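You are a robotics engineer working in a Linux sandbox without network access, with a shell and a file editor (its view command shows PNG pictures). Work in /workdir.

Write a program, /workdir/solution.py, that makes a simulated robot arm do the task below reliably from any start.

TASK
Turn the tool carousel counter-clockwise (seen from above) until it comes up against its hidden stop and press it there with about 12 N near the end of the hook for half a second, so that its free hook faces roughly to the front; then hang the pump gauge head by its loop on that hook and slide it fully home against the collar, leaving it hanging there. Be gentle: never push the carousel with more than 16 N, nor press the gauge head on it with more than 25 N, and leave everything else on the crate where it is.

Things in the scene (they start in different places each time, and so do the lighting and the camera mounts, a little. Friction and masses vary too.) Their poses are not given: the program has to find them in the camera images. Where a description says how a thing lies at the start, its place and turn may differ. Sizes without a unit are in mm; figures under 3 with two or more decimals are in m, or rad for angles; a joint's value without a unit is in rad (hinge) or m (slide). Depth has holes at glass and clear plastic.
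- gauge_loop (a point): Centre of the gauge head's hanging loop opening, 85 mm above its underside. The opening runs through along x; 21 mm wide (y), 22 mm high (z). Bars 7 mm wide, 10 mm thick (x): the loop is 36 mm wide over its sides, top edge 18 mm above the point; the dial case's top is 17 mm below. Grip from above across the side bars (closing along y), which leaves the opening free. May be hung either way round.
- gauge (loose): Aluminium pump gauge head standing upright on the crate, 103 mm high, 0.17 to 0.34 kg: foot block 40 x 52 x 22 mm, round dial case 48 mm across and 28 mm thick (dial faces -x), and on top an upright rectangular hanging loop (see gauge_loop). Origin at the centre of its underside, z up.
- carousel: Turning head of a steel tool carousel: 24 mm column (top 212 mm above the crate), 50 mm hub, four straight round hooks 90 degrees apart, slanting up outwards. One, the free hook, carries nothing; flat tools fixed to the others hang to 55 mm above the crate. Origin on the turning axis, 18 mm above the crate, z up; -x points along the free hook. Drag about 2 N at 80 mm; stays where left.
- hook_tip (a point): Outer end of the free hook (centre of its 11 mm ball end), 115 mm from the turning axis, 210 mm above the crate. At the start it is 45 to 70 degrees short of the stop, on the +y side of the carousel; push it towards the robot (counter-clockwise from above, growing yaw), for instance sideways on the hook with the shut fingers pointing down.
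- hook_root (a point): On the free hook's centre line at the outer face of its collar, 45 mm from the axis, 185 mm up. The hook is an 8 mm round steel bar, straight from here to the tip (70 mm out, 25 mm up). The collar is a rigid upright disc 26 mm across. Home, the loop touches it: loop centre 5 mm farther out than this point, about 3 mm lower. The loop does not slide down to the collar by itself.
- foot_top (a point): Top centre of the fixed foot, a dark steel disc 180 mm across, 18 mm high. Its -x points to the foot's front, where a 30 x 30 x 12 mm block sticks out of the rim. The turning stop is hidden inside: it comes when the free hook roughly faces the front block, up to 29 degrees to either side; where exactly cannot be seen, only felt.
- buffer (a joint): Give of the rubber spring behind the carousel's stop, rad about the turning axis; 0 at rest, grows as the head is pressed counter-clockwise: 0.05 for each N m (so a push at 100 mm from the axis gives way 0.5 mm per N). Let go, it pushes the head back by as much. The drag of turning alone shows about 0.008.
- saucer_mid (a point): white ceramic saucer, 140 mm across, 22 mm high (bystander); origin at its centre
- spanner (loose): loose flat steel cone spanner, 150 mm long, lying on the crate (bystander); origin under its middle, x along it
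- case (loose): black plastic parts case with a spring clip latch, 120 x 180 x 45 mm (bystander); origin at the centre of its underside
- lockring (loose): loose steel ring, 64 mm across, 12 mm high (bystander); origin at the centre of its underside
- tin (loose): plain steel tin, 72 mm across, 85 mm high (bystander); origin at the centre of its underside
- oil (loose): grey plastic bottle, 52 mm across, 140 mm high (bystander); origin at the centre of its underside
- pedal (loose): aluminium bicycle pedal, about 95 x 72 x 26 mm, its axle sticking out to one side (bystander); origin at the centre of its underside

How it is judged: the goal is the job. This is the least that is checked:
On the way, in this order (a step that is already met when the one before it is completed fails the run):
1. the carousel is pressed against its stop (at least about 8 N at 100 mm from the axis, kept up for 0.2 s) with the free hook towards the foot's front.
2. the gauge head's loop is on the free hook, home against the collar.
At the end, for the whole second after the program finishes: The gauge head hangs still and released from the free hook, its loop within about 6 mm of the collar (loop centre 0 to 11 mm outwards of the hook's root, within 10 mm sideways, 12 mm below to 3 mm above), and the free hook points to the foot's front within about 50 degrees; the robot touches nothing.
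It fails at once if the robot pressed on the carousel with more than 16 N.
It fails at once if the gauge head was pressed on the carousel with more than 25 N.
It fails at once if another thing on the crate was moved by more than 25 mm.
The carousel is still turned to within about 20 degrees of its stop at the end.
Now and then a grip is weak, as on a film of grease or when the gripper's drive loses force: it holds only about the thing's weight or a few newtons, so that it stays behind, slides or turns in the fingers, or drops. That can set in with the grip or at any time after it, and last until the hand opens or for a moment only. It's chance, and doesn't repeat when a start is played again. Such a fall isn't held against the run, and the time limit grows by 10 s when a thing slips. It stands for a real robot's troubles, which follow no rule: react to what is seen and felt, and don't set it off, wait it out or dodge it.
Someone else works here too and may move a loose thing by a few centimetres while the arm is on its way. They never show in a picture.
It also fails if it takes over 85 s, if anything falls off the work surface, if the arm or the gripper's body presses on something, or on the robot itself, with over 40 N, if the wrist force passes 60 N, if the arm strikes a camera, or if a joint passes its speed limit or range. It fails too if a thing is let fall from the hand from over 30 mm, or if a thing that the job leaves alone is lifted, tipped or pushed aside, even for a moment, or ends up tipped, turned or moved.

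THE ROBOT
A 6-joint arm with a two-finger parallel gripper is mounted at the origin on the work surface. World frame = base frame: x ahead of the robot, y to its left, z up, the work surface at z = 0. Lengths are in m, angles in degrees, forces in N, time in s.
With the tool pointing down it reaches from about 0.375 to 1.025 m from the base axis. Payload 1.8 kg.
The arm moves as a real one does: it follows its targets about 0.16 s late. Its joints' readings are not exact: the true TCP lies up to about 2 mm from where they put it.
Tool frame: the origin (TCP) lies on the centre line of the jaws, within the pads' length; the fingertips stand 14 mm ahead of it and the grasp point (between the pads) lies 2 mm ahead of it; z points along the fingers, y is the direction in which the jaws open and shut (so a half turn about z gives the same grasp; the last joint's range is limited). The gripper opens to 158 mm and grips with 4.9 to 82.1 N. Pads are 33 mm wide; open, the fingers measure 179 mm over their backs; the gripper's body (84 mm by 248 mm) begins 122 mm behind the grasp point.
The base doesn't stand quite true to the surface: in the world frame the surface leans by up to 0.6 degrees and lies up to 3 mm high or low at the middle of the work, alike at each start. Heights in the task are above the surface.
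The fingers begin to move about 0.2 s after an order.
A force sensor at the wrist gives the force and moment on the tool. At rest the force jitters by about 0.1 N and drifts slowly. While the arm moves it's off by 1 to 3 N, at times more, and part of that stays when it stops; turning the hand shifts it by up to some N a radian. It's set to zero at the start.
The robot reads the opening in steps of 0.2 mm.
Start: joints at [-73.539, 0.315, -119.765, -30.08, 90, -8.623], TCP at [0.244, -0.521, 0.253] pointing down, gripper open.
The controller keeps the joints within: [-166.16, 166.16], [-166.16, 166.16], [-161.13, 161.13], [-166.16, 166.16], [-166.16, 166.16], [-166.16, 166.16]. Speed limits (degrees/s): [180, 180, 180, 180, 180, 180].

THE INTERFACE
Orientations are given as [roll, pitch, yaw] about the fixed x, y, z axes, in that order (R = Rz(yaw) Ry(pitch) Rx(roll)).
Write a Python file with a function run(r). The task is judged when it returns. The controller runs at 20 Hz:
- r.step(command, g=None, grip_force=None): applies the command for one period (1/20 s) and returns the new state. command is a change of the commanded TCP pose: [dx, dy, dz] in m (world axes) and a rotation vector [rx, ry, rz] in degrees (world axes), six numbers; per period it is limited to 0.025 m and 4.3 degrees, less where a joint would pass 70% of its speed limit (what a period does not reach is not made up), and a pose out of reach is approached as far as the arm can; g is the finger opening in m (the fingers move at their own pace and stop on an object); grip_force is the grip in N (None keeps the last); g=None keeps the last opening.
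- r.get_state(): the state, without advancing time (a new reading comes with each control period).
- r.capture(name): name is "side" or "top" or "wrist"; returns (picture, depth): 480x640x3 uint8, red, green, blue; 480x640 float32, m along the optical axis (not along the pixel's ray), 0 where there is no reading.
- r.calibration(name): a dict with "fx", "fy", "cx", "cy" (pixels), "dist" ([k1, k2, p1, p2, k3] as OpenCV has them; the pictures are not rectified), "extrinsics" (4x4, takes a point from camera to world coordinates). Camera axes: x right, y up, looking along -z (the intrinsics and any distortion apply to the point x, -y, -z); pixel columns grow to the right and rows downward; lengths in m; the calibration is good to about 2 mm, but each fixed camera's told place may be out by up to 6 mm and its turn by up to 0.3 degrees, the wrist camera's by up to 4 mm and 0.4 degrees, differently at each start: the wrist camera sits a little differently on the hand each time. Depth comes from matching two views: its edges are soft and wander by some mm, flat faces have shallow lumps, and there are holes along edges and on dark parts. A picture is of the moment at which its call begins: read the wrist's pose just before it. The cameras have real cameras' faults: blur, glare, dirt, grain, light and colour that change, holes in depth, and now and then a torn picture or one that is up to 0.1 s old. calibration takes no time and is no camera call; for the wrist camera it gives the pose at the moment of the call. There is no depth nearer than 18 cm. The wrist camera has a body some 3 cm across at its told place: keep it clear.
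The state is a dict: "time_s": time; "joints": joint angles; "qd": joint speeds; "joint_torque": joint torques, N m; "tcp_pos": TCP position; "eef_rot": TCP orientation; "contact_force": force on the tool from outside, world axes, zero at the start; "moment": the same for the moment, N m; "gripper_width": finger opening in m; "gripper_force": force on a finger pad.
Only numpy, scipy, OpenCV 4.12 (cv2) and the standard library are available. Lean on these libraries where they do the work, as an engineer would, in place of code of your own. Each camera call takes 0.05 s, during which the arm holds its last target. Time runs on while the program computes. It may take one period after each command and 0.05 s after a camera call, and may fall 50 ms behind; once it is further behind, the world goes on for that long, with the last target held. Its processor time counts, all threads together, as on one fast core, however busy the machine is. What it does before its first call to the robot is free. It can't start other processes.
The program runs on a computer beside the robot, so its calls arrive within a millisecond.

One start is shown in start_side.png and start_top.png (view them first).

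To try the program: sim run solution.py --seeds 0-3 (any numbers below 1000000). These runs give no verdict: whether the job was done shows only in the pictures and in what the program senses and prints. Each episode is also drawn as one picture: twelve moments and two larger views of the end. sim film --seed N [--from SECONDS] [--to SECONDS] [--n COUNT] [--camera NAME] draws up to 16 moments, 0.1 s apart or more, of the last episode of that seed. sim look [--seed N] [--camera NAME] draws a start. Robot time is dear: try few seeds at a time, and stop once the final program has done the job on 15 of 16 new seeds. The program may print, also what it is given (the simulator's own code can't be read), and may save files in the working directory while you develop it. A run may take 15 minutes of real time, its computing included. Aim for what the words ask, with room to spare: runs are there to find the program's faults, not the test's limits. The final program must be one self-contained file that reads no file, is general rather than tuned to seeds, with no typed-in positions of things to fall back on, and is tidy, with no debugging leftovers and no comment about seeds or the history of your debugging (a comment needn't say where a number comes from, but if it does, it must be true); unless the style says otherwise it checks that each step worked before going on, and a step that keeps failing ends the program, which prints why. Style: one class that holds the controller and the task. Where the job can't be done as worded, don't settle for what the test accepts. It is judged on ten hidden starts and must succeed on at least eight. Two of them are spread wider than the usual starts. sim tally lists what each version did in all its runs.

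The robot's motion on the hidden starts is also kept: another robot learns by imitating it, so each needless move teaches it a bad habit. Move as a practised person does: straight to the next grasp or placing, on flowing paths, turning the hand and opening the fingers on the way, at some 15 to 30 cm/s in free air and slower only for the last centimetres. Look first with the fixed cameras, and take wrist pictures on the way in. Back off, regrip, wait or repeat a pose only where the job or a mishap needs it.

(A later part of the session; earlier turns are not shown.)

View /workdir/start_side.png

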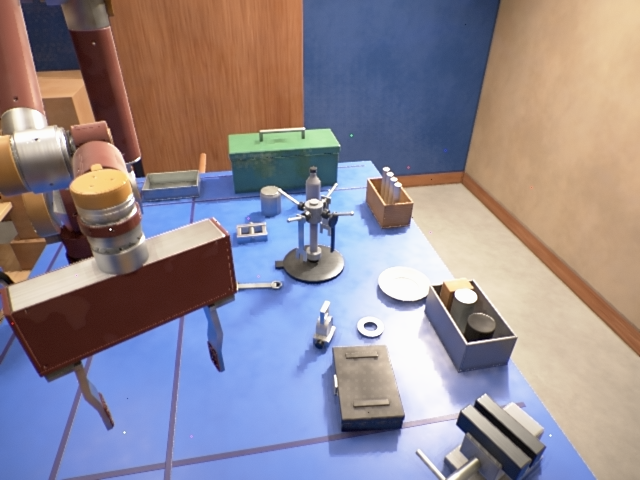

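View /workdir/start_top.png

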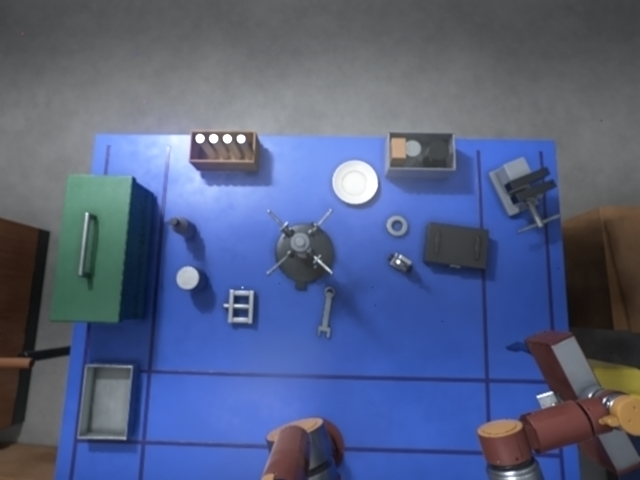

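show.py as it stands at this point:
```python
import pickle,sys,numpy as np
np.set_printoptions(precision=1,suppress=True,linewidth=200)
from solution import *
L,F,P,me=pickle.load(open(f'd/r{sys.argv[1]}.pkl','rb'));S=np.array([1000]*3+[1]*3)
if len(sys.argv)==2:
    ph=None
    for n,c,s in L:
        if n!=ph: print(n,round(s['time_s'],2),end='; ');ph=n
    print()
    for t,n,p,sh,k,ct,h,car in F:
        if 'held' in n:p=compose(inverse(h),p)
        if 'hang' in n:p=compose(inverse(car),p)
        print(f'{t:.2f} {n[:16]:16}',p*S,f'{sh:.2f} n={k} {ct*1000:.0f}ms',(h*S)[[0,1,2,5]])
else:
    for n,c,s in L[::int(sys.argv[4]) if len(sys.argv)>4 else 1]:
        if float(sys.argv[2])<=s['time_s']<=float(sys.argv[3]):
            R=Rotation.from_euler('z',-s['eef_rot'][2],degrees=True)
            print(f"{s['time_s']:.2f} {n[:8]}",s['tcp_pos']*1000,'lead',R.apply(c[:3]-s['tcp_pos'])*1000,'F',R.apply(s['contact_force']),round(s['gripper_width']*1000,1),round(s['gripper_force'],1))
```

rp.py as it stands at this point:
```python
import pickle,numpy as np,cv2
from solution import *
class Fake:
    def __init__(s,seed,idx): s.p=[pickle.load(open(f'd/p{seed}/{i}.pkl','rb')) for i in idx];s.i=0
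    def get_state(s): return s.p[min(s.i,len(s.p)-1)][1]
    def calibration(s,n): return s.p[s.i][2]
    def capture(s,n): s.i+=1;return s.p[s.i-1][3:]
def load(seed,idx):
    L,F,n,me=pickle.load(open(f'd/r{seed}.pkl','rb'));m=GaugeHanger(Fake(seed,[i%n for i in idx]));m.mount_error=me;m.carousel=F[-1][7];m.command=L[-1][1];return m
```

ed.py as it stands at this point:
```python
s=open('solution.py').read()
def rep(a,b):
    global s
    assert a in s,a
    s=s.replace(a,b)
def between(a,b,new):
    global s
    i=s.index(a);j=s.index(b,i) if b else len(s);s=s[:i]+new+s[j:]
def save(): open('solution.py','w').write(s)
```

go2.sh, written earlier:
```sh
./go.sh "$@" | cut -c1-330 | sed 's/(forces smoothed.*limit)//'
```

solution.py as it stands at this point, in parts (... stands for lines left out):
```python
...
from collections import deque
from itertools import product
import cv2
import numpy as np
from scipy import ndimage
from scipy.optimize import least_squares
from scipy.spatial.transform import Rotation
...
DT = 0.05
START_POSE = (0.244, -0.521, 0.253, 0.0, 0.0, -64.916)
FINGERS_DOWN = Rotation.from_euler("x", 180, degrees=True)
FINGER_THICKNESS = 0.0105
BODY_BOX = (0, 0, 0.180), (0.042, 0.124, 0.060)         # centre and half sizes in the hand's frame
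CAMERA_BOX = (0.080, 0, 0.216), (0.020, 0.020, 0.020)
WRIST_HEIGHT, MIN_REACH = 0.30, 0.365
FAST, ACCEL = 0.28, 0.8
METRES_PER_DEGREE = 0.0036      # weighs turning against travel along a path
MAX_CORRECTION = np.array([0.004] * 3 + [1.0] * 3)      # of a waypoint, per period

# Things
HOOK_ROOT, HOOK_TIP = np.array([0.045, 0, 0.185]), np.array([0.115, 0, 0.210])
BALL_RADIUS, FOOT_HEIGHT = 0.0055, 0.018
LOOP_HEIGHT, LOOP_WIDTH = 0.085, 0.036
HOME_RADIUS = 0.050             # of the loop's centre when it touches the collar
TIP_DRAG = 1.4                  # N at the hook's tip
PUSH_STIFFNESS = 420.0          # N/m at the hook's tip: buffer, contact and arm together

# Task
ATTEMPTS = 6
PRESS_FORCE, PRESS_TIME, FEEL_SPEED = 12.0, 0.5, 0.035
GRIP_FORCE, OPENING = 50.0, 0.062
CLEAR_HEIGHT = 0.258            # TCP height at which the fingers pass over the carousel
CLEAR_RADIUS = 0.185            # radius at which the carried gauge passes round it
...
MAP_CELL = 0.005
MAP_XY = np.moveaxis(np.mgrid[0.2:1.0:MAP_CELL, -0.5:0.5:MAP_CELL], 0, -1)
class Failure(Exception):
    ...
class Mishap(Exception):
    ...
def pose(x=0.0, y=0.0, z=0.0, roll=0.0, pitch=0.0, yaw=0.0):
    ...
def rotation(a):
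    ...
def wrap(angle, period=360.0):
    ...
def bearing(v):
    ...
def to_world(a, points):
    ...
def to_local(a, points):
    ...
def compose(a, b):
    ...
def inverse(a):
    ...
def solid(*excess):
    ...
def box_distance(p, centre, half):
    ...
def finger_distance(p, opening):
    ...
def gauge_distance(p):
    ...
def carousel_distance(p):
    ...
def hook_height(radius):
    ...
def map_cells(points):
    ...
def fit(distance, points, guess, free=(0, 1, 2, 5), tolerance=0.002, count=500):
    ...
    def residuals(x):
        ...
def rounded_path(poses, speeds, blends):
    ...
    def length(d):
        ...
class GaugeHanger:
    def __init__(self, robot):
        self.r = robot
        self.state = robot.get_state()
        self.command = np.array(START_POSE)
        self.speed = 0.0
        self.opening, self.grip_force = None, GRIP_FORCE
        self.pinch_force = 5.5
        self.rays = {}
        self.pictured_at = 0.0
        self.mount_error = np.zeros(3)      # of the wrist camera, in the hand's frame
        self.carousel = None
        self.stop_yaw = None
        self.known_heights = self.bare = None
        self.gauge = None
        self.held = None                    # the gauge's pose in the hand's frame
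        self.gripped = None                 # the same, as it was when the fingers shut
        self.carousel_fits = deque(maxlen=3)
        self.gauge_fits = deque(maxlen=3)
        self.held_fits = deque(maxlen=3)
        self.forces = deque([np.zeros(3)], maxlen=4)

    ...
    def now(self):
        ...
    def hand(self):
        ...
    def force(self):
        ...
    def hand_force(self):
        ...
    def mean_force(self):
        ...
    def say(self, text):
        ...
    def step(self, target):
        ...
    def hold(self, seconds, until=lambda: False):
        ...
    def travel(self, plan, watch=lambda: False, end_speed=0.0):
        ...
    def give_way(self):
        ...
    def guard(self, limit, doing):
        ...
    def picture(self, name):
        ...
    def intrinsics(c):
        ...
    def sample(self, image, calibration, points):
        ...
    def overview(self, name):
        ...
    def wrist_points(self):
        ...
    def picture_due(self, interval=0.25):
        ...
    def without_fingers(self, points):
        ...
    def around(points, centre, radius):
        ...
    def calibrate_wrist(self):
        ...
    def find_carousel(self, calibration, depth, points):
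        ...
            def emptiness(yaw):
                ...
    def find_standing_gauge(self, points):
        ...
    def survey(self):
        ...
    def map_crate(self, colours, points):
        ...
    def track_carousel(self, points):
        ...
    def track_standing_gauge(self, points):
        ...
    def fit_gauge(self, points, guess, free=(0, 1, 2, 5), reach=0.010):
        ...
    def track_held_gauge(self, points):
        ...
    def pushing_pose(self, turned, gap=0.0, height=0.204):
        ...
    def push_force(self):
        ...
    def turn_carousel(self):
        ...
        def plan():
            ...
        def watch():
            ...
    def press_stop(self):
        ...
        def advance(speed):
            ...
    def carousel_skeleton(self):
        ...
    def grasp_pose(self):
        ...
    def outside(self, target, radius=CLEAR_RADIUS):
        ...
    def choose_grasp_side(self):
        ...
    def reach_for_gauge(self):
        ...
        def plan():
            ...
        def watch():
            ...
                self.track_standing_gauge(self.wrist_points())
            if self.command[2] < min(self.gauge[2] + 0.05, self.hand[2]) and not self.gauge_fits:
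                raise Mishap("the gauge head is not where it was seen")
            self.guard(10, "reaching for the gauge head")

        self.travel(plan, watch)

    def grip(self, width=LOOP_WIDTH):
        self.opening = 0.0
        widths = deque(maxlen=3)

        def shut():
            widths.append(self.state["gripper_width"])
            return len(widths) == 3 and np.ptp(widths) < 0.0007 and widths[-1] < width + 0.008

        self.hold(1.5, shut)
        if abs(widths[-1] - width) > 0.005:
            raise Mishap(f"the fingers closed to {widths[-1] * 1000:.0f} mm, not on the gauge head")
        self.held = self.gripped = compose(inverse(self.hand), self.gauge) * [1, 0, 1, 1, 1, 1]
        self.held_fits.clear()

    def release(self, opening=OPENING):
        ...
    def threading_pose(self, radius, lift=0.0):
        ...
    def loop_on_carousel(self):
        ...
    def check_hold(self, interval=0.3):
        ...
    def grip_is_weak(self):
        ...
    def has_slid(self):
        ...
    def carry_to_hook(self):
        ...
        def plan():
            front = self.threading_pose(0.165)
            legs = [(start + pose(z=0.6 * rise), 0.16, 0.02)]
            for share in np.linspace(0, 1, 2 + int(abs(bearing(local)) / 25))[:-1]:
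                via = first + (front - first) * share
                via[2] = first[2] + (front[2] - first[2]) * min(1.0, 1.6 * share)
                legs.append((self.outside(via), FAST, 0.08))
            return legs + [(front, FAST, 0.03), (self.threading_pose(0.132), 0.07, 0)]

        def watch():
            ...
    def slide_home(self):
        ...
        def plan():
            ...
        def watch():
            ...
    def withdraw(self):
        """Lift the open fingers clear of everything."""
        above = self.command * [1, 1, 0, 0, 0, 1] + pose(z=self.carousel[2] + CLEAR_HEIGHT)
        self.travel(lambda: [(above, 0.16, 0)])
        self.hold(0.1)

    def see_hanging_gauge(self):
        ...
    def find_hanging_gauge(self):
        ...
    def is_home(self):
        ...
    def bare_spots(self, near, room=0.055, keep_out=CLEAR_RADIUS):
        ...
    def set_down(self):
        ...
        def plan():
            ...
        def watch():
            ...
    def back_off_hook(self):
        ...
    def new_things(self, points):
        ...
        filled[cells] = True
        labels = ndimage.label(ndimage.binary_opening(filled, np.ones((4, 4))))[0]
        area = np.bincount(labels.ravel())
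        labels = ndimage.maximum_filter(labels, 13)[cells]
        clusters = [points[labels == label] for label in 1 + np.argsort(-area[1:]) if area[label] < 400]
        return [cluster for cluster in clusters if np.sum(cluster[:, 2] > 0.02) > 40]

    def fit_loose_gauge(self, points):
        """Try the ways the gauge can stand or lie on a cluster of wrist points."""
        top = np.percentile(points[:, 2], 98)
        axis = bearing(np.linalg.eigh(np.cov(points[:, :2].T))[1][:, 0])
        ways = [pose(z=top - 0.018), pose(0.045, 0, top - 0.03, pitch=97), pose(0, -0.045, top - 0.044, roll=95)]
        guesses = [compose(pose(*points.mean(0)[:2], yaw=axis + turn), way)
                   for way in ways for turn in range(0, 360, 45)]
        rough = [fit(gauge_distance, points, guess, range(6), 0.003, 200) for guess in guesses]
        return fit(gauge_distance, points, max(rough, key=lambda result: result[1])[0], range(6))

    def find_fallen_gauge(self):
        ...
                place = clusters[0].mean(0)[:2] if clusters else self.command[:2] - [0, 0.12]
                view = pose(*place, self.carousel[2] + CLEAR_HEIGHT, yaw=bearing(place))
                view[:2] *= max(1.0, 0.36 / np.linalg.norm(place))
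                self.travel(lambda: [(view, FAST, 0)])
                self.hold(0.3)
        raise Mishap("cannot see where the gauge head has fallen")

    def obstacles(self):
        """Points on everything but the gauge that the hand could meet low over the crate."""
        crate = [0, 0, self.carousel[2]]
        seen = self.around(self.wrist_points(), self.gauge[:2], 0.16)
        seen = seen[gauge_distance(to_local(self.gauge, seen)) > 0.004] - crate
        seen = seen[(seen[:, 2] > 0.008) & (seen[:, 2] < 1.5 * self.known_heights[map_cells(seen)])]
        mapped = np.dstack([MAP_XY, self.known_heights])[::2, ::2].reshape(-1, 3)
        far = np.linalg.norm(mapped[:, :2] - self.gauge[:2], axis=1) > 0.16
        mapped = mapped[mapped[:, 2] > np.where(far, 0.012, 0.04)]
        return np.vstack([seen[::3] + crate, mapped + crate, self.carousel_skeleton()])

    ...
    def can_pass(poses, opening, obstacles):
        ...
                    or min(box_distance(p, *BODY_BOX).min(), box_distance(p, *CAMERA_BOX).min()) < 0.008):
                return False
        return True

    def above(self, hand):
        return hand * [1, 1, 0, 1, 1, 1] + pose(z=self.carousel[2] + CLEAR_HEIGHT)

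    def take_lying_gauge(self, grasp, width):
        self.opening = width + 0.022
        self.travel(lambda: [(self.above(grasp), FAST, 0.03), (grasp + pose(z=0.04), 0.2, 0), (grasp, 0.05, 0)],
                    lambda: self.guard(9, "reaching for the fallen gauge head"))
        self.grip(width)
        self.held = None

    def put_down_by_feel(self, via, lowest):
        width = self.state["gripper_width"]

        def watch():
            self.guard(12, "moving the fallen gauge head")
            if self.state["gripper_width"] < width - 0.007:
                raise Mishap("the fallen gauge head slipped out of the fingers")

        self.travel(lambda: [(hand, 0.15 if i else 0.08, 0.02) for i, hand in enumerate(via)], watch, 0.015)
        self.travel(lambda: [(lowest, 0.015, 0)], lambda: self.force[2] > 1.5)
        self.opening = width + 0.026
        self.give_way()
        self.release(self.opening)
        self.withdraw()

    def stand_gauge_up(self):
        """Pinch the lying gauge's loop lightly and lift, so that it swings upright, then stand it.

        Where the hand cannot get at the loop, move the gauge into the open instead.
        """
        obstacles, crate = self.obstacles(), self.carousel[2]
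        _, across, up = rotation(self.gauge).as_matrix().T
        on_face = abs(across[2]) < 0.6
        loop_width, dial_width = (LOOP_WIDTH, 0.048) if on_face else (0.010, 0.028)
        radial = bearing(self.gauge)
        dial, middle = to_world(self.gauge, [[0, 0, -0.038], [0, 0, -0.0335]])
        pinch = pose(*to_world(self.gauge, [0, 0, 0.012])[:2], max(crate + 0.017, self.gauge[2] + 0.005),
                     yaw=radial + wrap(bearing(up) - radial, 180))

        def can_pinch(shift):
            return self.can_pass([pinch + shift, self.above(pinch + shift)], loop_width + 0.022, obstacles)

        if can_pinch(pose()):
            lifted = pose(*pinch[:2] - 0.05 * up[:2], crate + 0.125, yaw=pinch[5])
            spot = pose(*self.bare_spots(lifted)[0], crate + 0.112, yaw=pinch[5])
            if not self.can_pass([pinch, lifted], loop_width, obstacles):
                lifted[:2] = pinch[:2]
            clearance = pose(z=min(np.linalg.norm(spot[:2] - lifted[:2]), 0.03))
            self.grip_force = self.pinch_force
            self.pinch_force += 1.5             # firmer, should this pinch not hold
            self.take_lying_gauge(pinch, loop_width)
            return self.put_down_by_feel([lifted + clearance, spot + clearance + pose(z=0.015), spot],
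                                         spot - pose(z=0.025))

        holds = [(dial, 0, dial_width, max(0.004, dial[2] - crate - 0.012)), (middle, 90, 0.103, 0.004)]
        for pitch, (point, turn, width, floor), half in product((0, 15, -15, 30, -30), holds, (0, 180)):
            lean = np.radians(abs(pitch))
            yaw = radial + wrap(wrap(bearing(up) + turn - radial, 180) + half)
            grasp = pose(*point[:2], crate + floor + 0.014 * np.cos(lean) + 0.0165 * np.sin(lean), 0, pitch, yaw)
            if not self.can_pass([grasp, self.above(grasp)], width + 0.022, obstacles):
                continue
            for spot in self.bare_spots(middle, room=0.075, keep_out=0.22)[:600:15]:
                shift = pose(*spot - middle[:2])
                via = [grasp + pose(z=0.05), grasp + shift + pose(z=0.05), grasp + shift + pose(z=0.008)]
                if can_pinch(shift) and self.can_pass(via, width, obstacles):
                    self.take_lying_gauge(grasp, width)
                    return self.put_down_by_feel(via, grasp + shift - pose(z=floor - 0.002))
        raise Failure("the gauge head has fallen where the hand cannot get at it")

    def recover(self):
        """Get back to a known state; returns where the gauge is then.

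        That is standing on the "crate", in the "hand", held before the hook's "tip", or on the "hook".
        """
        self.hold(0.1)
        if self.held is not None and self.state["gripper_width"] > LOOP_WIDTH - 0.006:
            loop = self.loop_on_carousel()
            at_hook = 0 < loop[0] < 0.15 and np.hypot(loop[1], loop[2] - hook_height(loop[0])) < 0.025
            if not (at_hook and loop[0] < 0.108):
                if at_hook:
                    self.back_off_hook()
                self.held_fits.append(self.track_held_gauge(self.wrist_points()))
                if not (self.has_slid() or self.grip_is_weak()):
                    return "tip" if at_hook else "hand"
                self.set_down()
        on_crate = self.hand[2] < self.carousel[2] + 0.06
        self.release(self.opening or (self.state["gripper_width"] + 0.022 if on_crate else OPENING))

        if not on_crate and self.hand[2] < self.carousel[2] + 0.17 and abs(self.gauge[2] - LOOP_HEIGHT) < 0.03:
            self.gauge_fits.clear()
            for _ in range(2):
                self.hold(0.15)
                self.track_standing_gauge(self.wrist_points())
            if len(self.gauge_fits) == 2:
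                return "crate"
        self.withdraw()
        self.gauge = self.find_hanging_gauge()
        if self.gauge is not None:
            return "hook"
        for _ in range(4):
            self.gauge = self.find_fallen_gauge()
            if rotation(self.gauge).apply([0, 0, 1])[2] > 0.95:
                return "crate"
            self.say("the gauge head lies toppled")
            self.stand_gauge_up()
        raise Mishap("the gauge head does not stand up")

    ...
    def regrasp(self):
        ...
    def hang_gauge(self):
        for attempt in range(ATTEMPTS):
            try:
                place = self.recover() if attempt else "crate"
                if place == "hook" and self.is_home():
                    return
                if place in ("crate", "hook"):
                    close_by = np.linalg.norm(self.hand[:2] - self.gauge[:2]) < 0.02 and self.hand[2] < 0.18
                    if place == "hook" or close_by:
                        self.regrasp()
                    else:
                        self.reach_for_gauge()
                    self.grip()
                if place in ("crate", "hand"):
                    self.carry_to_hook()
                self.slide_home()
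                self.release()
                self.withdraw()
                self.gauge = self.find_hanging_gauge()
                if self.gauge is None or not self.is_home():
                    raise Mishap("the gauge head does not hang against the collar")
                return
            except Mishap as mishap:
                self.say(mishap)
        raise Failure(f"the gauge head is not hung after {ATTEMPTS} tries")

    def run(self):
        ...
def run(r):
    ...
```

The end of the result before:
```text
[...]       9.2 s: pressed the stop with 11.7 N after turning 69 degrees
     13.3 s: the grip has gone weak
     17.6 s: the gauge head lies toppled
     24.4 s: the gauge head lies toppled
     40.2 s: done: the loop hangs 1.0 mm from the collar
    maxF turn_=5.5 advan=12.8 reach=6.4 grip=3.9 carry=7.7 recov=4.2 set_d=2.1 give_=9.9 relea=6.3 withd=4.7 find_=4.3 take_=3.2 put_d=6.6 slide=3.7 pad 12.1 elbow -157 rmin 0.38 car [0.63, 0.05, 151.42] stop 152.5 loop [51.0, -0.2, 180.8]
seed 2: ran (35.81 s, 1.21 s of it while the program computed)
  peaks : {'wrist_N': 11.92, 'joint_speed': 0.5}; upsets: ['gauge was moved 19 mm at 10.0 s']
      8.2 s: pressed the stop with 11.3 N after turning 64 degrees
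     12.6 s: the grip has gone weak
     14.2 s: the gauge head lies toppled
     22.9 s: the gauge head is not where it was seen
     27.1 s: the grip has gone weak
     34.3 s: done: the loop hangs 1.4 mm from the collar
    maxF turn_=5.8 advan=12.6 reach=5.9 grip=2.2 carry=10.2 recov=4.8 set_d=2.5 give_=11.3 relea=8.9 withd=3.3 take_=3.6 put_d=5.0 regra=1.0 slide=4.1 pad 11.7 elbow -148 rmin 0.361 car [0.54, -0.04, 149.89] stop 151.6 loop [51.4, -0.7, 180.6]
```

```bash
cd /workdir; python3 show.py 2 | awk '$1>20.4 && $1<26' | grep -v 'listcomp\|fit_loose' | head; python3 show.py 2 | head -1; python3 - <<'E'
from rp import *
import solution
ims=[]
for seed in (7,3):
    L,F,n,me=pickle.load(open(f'd/r{seed}.pkl','rb'))
    m=load(seed,[1,-1]);c=m.carousel;m.survey();m.carousel=c;m.gauge=F[-1][2];ob=m.obstacles();print(m.gauge,len(ob),len(m.bare_spots(m.gauge,.075,.22)))
    room=ndimage.distance_transform_edt(m.bare)*MAP_CELL
    im=np.dstack([m.bare*120+(room>.055)*120,m.bare*120+(room>.075)*120,(m.known_heights>.012)*120]).astype(np.uint8)
    im[map_cells(ob)]=(0,0,255);im[map_cells(to_world(m.gauge,np.linspace([0,0,.018],[0,0,-.085],30)))]=255;im[map_cells(m.gauge[None])]=(0,255,0)
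    ims.append(np.hstack([cv2.resize(im[::-1,::-1],None,fx=3,fy=3,interpolation=0),m.r.p[1][3][...,::-1]]))
cv2.imwrite('d/f.png',np.vstack(ims))
E
```

View /workdir/d/f.png

```text
21.90 track_standing_g [ 426.8 -217.3   41.2    0.     0.   -71.4] 0.43 n=935 12ms [ 429.9 -259.8  254.1  -77. ]
22.15 track_standing_g [ 426.2 -216.9   41.1    0.     0.   -78.6] 0.41 n=984 15ms [ 429.8 -254.2  239.9  -69.9]
22.40 track_standing_g [ 426.8 -215.2   41.9    0.     0.   -64.5] 0.40 n=1181 12ms [ 429.2 -243.1  212.5  -56. ]
22.65 track_standing_g [ 429.3 -211.9   45.2    0.     0.   -50.3] 0.36 n=1504 8ms [ 430.7 -231.4  172.3  -39.6]
24.25 track_carousel   [537.4 -35.6   1.2   0.    0.  149.8] 0.82 n=5460 11ms [ 425.3 -220.4  253.2  -32.1]
24.30 track_carousel   [537.2 -35.8   1.1   0.    0.  149.9] 0.83 n=5427 12ms [ 425.1 -220.3  255.1  -32.1]
24.35 track_carousel   [537.4 -35.5   1.1   0.    0.  149.7] 0.81 n=5404 8ms [ 424.9 -220.2  255.9  -32.1]
24.85 track_standing_g [ 421.6 -194.5   86.6    0.     0.     6.3] 0.89 n=938 4ms [ 425.6 -220.7  258.5  -32.1]
25.10 track_standing_g [ 421.  -195.1   86.7    0.     0.     8.4] 0.88 n=926 8ms [ 426.  -220.   258.6  -30.8]
25.35 track_standing_g [ 421.3 -195.1   87.     0.     0.     6.6] 0.88 n=965 8ms [ 425.6 -218.2  251.5  -27.8]
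turn_carousel 0.2; advance 4.15; reach_for_gauge 8.2; grip 10.7; carry_to_hook 11.15; recover 12.6; set_down 12.75; give_way 12.9; release 13.0; withdraw 13.45; take_lying_gauge 14.64; grip 17.14; put_down_by_feel 17.59; give_way 19.59; release 19.69; withdraw 19.89; reach_for_gauge 21.4; recover 22.9; release 23.0; withdraw 23.05; reach_for_gauge 24.85; grip 26.55; carry_to_hook 27.0; recover 27.15; set_down 27.3; release 27.7; recover 28.0; regrasp 28.4; grip 28.55; carry_to_hook 29.0; slide_home 31.05; release 32.8; withdraw 33.1; 
[ 4.38875479e-01  2.05839472e-01  1.59390411e-02  1.27672176e+02
  7.57363418e+01 -1.05532734e+02] 2901 5490
[ 2.51122732e-01  6.89090357e-02  1.36175383e-02  1.75357418e+02
  8.26592390e+01 -8.58906709e+01] 2323 5532
Traceback (most recent call last):
  File "/workdir/show.py", line 13, in <module>
    print(f'{t:.2f} {n[:16]:16}',p*S,f'{sh:.2f} n={k} {ct*1000:.0f}ms',(h*S)[[0,1,2,5]])
    ~~~~~^^^^^^^^^^^^^^^^^^^^^^^^^^^^^^^^^^^^^^^^^^^^^^^^^^^^^^^^^^^^^^^^^^^^^^^^^^^^^^^
BrokenPipeError: [Errno 32] Broken pipe
```

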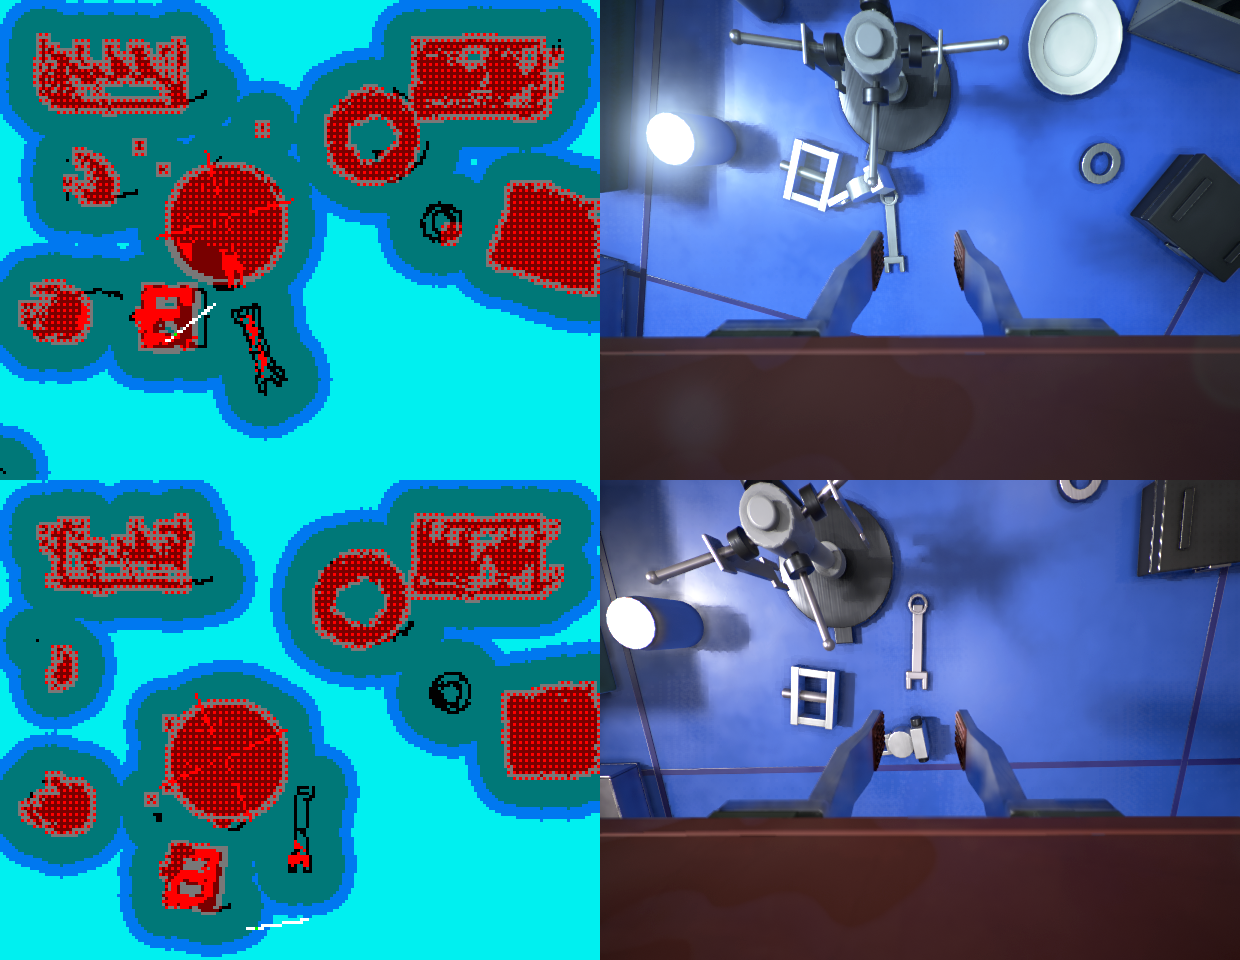

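```bash
cd /workdir; python3 - <<'E'
from ed import *
between("    def fit_loose_gauge","    def obstacles",'''    def fit_loose_gauge(self, cluster, points):
        """Try the ways the gauge can stand or lie on a cluster of the wrist points; the pose, or None."""
        crate = self.carousel[2]
        points = self.around(points[points[:, 2] > crate + 0.006], cluster.mean(0), 0.11)
        axis = bearing(np.linalg.eigh(np.cov(cluster[:, :2].T))[1][:, 0])
        ways = [pose(z=LOOP_HEIGHT), pose(0.045, 0, 0.012, pitch=97), pose(0, -0.045, 0.020, roll=95)]
        best, most = None, 0
        for way, turn in product(ways, range(0, 360, 45)):
            guess = compose(pose(*cluster.mean(0)[:2], crate, yaw=axis + turn), way)
            seen, share = fit(gauge_distance, cluster, guess, range(6), 0.003, 200)
            if share < 0.6:
                continue
            seen, share = self.fit_gauge(points, seen, range(6), reach=0.006)
            p = to_local(seen, points)
            foot_dial_loop = np.histogram(p[np.abs(gauge_distance(p)) < 0.0015, 2], [-0.09, -0.062, -0.017, 0.02])[0]
            rests = -0.004 < to_world(seen, GAUGE_CORNERS)[:, 2].min() - crate < 0.025
            if rests and share > 0.6 and foot_dial_loop.min() > 30 and foot_dial_loop.sum() > most:
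                best, most = seen, foot_dial_loop.sum()
        return best

    def find_fallen_gauge(self):
        """Look with the wrist camera, moving to where a fixed camera shows something new if need be."""
        crate = [0, 0, self.carousel[2]]
        for camera in ("side", "top", None):
            points = self.around(self.wrist_points(), self.hand[:2], 0.25)
            for cluster in self.new_things(points - crate)[:2]:
                seen = self.fit_loose_gauge(cluster + crate, points)
                if seen is not None:
                    return seen
            if camera:
                clusters = self.new_things(self.overview(camera)[3].reshape(-1, 3))
                places = [c.mean(0) for c in clusters if np.linalg.norm(c.mean(0)[:2] - self.hand[:2]) < 0.3]
                place = places[0] if places else to_world(self.command, [-0.08, 0.04, 0])
                distance = max(np.hypot(*place[:2]) - 0.04, 0.3)
                view = compose(pose(yaw=bearing(place)), pose(distance, 0, self.carousel[2] + CLEAR_HEIGHT))
                self.opening = 0.12
                self.travel(lambda: [(view, FAST, 0)])
                self.hold(0.3)
        raise Mishap("cannot see where the gauge head has fallen")

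''')
rep("HOME_RADIUS = 0.050 ","GAUGE_CORNERS = np.array([*product([-0.02, 0.02], [-0.026, 0.026], [-0.085, -0.063]),\n                          *product([-0.005, 0.005], [-0.018, 0.018], [0.018])])\nHOME_RADIUS = 0.050 ")
between("    def take_lying_gauge","    def recover",'''    def take_lying_gauge(self, grasp, width):
        """Grip the lying gauge; returns its pose in the hand."""
        self.opening = width + 0.022
        self.travel(lambda: [(self.above(grasp), FAST, 0.03), (grasp + pose(z=0.04), 0.2, 0), (grasp, 0.05, 0)],
                    lambda: self.guard(9, "reaching for the fallen gauge head"))
        return self.grip(width)

    def move_fallen_gauge(self, via, speed):
        width = self.state["gripper_width"]

        def watch():
            self.guard(12, "moving the fallen gauge head")
            if self.state["gripper_width"] < width - 0.007:
                raise Mishap("the fallen gauge head slipped out of the fingers")

        self.travel(lambda: [(hand, speed, 0.02) for hand in via], watch, end_speed=0.015)

    def put_down_by_feel(self, lowest):
        self.travel(lambda: [(lowest, 0.015, 0)], lambda: self.force[2] > 2.5)
        self.opening = self.state["gripper_width"] + 0.03
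        self.give_way()
        self.release(self.opening)
        self.withdraw()

    def swing_upright(self, pinch, width, obstacles):
        """Pinch the loop's end lightly and lift, so that the gauge swings down under it; then stand it."""
        crate = self.carousel[2]
        up = rotation(self.gauge).apply([0, 0, 1])
        arc = [pinch + pose(*-0.012 * up[:2], 0.05), pinch + pose(*-0.045 * up[:2], 0.125)]
        if not self.can_pass([pinch] + arc, width, obstacles):
            arc = [pinch + pose(z=0.125)]
        self.grip_force = self.pinch_force
        lying = self.take_lying_gauge(pinch, width)
        self.pinch_force += 1.5         # stays raised if this pinch does not hold
        self.move_fallen_gauge(arc, 0.07)
        self.pinch_force -= 1.5
        self.hold(0.3)
        self.grip_force = GRIP_FORCE
        self.hold(0.2)

        points = self.without_fingers(self.around(self.wrist_points(), self.hand[:3], 0.118))
        p = to_local(self.hand, points)
        points = points[(np.abs(p[:, 1]) < 0.03) & (p[:, 2] < 0) & (points[:, 2] > crate + 0.03)]
        pivot = pose(*to_world(lying, [0, 0, 0.012]))
        sense = -np.sign(rotation(lying).apply([0, 0, 1])[0])
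        swings = [compose(pivot + pose(pitch=sense * angle), lying - pivot) for angle in range(20, 101, 16)]
        seen, share = max((fit(gauge_distance, points, compose(self.hand, swing), range(6)) for swing in swings),
                          key=lambda result: result[1])
        held = compose(inverse(self.hand), seen) if share > 0.5 else swings[-1]
        up = rotation(held).apply([0, 0, 1])
        lean = np.clip(-np.degrees(np.arctan2(up[0], up[2])), -40, 40)
        leaning = compose(pose(pitch=lean), held)
        height = crate - to_world(leaning, GAUGE_CORNERS)[:, 2].min()

        for spot, turn in product(self.bare_spots(self.hand, keep_out=0.2)[:2000:50], (0, 60, -60)):
            down = compose(pose(*spot, height, yaw=pinch[5] + turn), pose(-leaning[0], pitch=lean))
            via = [down + pose(z=0.045), down + pose(z=0.005)]
            if self.can_pass([self.command] + via, OPENING, obstacles):
                self.move_fallen_gauge(via, 0.16)
                return self.put_down_by_feel(down - pose(z=0.006))
        raise Failure("there is no room to stand the gauge head")

    def stand_gauge_up(self):
        """Swing the lying gauge upright or, where the hand cannot get at its loop, move it into the open."""
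        obstacles, crate = self.obstacles(), self.carousel[2]
        _, across, up = rotation(self.gauge).as_matrix().T
        loop_width, dial_width = (LOOP_WIDTH, 0.048) if abs(across[2]) < 0.6 else (0.010, 0.028)
        radial = bearing(self.gauge)
        dial, middle, beyond_loop = to_world(self.gauge, [[0, 0, -0.038], [0, 0, -0.0335], [0, 0, 0.020]])
        pinch = pose(*beyond_loop[:2], max(crate + 0.017, self.gauge[2] - 0.002),
                     yaw=radial + wrap(bearing(up) - radial, 180))

        def can_pinch(shift):
            return self.can_pass([pinch + shift, self.above(pinch + shift)], loop_width + 0.022, obstacles)

        if can_pinch(pose()):
            return self.swing_upright(pinch, loop_width, obstacles)

        holds = [(dial, 0, dial_width, max(0.004, dial[2] - crate - 0.012)),
                 (dial, 0, dial_width, dial[2] - crate + 0.003), (middle, 90, 0.103, 0.004)]
        for pitch, (point, turn, width, floor), half in product((0, 15, -15, 25, -25), holds, (0, 180)):
            lean = np.radians(abs(pitch))
            yaw = radial + wrap(wrap(bearing(up) + turn - radial, 180) + half)
            grasp = pose(*point[:2], crate + floor + 0.014 * np.cos(lean) + 0.0165 * np.sin(lean), 0, pitch, yaw)
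            if not self.can_pass([grasp, self.above(grasp)], width + 0.022, obstacles):
                continue
            for spot in self.bare_spots(middle, room=0.075, keep_out=0.22)[:1500:100]:
                shift = pose(*spot - middle[:2])
                via = [grasp + pose(z=0.05), grasp + shift + pose(z=0.05), grasp + shift + pose(z=0.005)]
                if can_pinch(shift) and self.can_pass(via, width, obstacles):
                    self.take_lying_gauge(grasp, width)
                    self.move_fallen_gauge(via, 0.16)
                    return self.put_down_by_feel(grasp + shift - pose(z=floor - 0.002))
        raise Failure("the gauge head has fallen where the hand cannot get at it")

''')
rep("""        self.held = self.gripped = compose(inverse(self.hand), self.gauge) * [1, 0, 1, 1, 1, 1]
        self.held_fits.clear()
""","""        return compose(inverse(self.hand), self.gauge) * [1, 0, 1, 1, 1, 1]
""")
rep("    def grip(self, width=LOOP_WIDTH):\n",'    def grip(self, width):\n        """Shut the fingers on a part of the gauge of that width; returns its pose in the hand."""\n')
rep("                    self.grip()\n","                    self.held = self.gripped = self.grip(LOOP_WIDTH)\n                    self.held_fits.clear()\n")
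rep("self.pinch_force = 5.5","self.pinch_force = 5.0")
rep("(self.outside(via), FAST, 0.08)","(self.outside(via), CARRY, 0.08)");rep("(front, FAST, 0.03)","(front, CARRY, 0.03)");rep("FAST, ACCEL = 0.28, 0.8","FAST, CARRY, ACCEL = 0.28, 0.22, 0.8")
rep("""        above = self.command * [1, 1, 0, 0, 0, 1] + pose(z=self.carousel[2] + CLEAR_HEIGHT)
        self.travel(lambda: [(above, 0.16, 0)])
""","""        clear = self.above(self.command) * [1, 1, 1, 0, 0, 1]
        self.travel(lambda: [(clear, 0.18, 0)])
""")
save()
E
INJ=inj_drop.py bash go2.sh 1 7 5 0 8 9
```

```text
seed 1: ran (51.61 s, 2.76 s of it while the program computed)
  peaks : {'wrist_N': 43.41, 'joint_speed': 0.49}
      8.6 s: pressed the stop with 11.2 N after turning 57 degrees
     13.3 s: the grip has gone weak
     15.1 s: the gauge head lies toppled
     22.5 s: the gauge head lies toppled
     24.7 s: bumped into something while reaching for the fallen gauge head
     28.1 s: the gauge head lies toppled
     31.1 s: bumped into something while reaching for the fallen gauge head
     34.4 s: the gauge head lies toppled
     37.5 s: bumped into something while reaching for the fallen gauge head
     40.9 s: the gauge head lies toppled
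     43.9 s: bumped into something while reaching for the fallen gauge head
     47.3 s: the gauge head lies toppled
     50.3 s: bumped into something while reaching for the fallen gauge head
     50.3 s: stopped: the gauge head is not hung after 6 tries
    maxF turn_=5.3 advan=13.0 reach=5.7 grip=3.0 carry=6.4 recov=22.4 set_d=1.7 give_=27.5 relea=35.5 withd=45.1 take_=25.6 move_=6.2 put_d=10.5 find_=4.7 pad 11.6 elbow -143 rmin 0.456 car [0.69, 0.17, 180.01] stop 180.5 loop [163.3, -302.6, 18.2]
seed 7: ran (42.21 s, 1.86 s of it while the program computed)
  peaks : {'wrist_N': 20.7, 'joint_speed': 0.43}
      8.3 s: pressed the stop with 12.1 N after turning 53 degrees
     11.1 s: the grip has gone weak
     14.5 s: the grip has gone weak
     17.5 s: the gauge head lies toppled
     23.4 s: the gauge head lies toppled
     40.8 s: done: the loop hangs 1.0 mm from the collar
    maxF turn_=5.4 advan=13.0 reach=6.5 grip=6.7 carry=5.8 recov=5.5 set_d=1.8 relea=20.8 regra=1.0 give_=21.6 withd=3.5 find_=2.7 take_=4.3 move_=4.6 put_d=9.5 swing=2.1 slide=4.8 pad 12.1 elbow -154 rmin 0.405 car [0.63, 0.12, 195.56] stop 197.7 loop [51.0, 0.6, 181.6]
seed 5: ran (33.73 s, 1.03 s of it while the program computed)
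  peaks : {'wrist_N': 11.93, 'joint_speed': 0.55}
      9.2 s: pressed the stop with 11.7 N after turning 69 degrees
     13.2 s: the grip has gone weak
     14.8 s: the gauge head lies toppled
     32.2 s: done: the loop hangs 0.6 mm from the collar
    maxF turn_=5.2 advan=12.6 reach=5.3 grip=3.3 carry=6.3 recov=4.2 set_d=1.7 give_=11.4 relea=7.6 withd=3.4 take_=4.2 move_=3.8 swing=3.1 put_d=4.8 slide=3.8 pad 11.9 elbow -152 rmin 0.419 car [0.63, 0.05, 151.49] stop 153.0 loop [50.6, -0.3, 180.8]
seed 0: ran (32.51 s, 1.06 s of it while the program computed)
  peaks : {'wrist_N': 15.59, 'joint_speed': 0.48}
      8.3 s: pressed the stop with 11.7 N after turning 57 degrees
     12.7 s: the grip has gone weak
     15.6 s: the gauge head lies toppled
     31.0 s: done: the loop hangs 1.5 mm from the collar
    maxF turn_=5.0 advan=11.8 reach=6.7 grip=4.1 carry=7.8 recov=3.2 set_d=1.1 give_=16.2 relea=8.1 withd=4.0 find_=4.1 take_=3.9 move_=4.3 swing=4.1 put_d=10.2 slide=4.9 pad 11.4 elbow -156 rmin 0.392 car [0.69, -0.0, 187.86] stop 188.4 loop [51.5, -0.5, 180.8]
seed 8: ran (45.98 s, 1.88 s of it while the program computed)
  peaks : {'wrist_N': 22.67, 'joint_speed': 0.5}; upsets: ['gauge was moved 16 mm at 10.8 s']
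      8.8 s: pressed the stop with 11.3 N after turning 67 degrees
     13.5 s: the grip has gone weak
     15.2 s: the gauge head lies toppled
     21.7 s: the gauge head lies toppled
     26.2 s: the fallen gauge head slipped out of the fingers
     28.1 s: the gauge head lies toppled
     44.5 s: done: the loop hangs 1.5 mm from the collar
    maxF turn_=5.4 advan=13.0 reach=6.8 grip=4.1 carry=7.9 recov=5.8 set_d=2.7 give_=27.4 relea=8.4 withd=4.5 take_=5.1 move_=5.8 put_d=20.8 swing=3.0 slide=4.1 pad 11.9 elbow -158 rmin 0.373 car [0.56, 0.12, 175.95] stop 176.2 loop [51.5, -0.5, 180.9]
seed 9: stopped at 17.20 s: the force at the wrist passed 60 N (17.2 s, 0.57 s of it while the program computed)
  peaks : {'wrist_N': 62.85, 'joint_speed': 0.47}; upsets: ['gauge was moved 22 mm at 10.4 s']
      8.8 s: pressed the stop with 11.5 N after turning 69 degrees
     13.1 s: the grip has gone weak
     14.7 s: the gauge head lies toppled
    maxF turn_=5.1 advan=12.1 reach=5.8 grip=3.6 carry=7.6 recov=4.4 set_d=1.7 give_=70.8 relea=3.4 withd=2.7 take_=46.1 pad 11.5 elbow -156 rmin 0.388 car [0.56, 0.08, 207.26] stop 207.6 loop [183.7, 16.7, 22.4]
```

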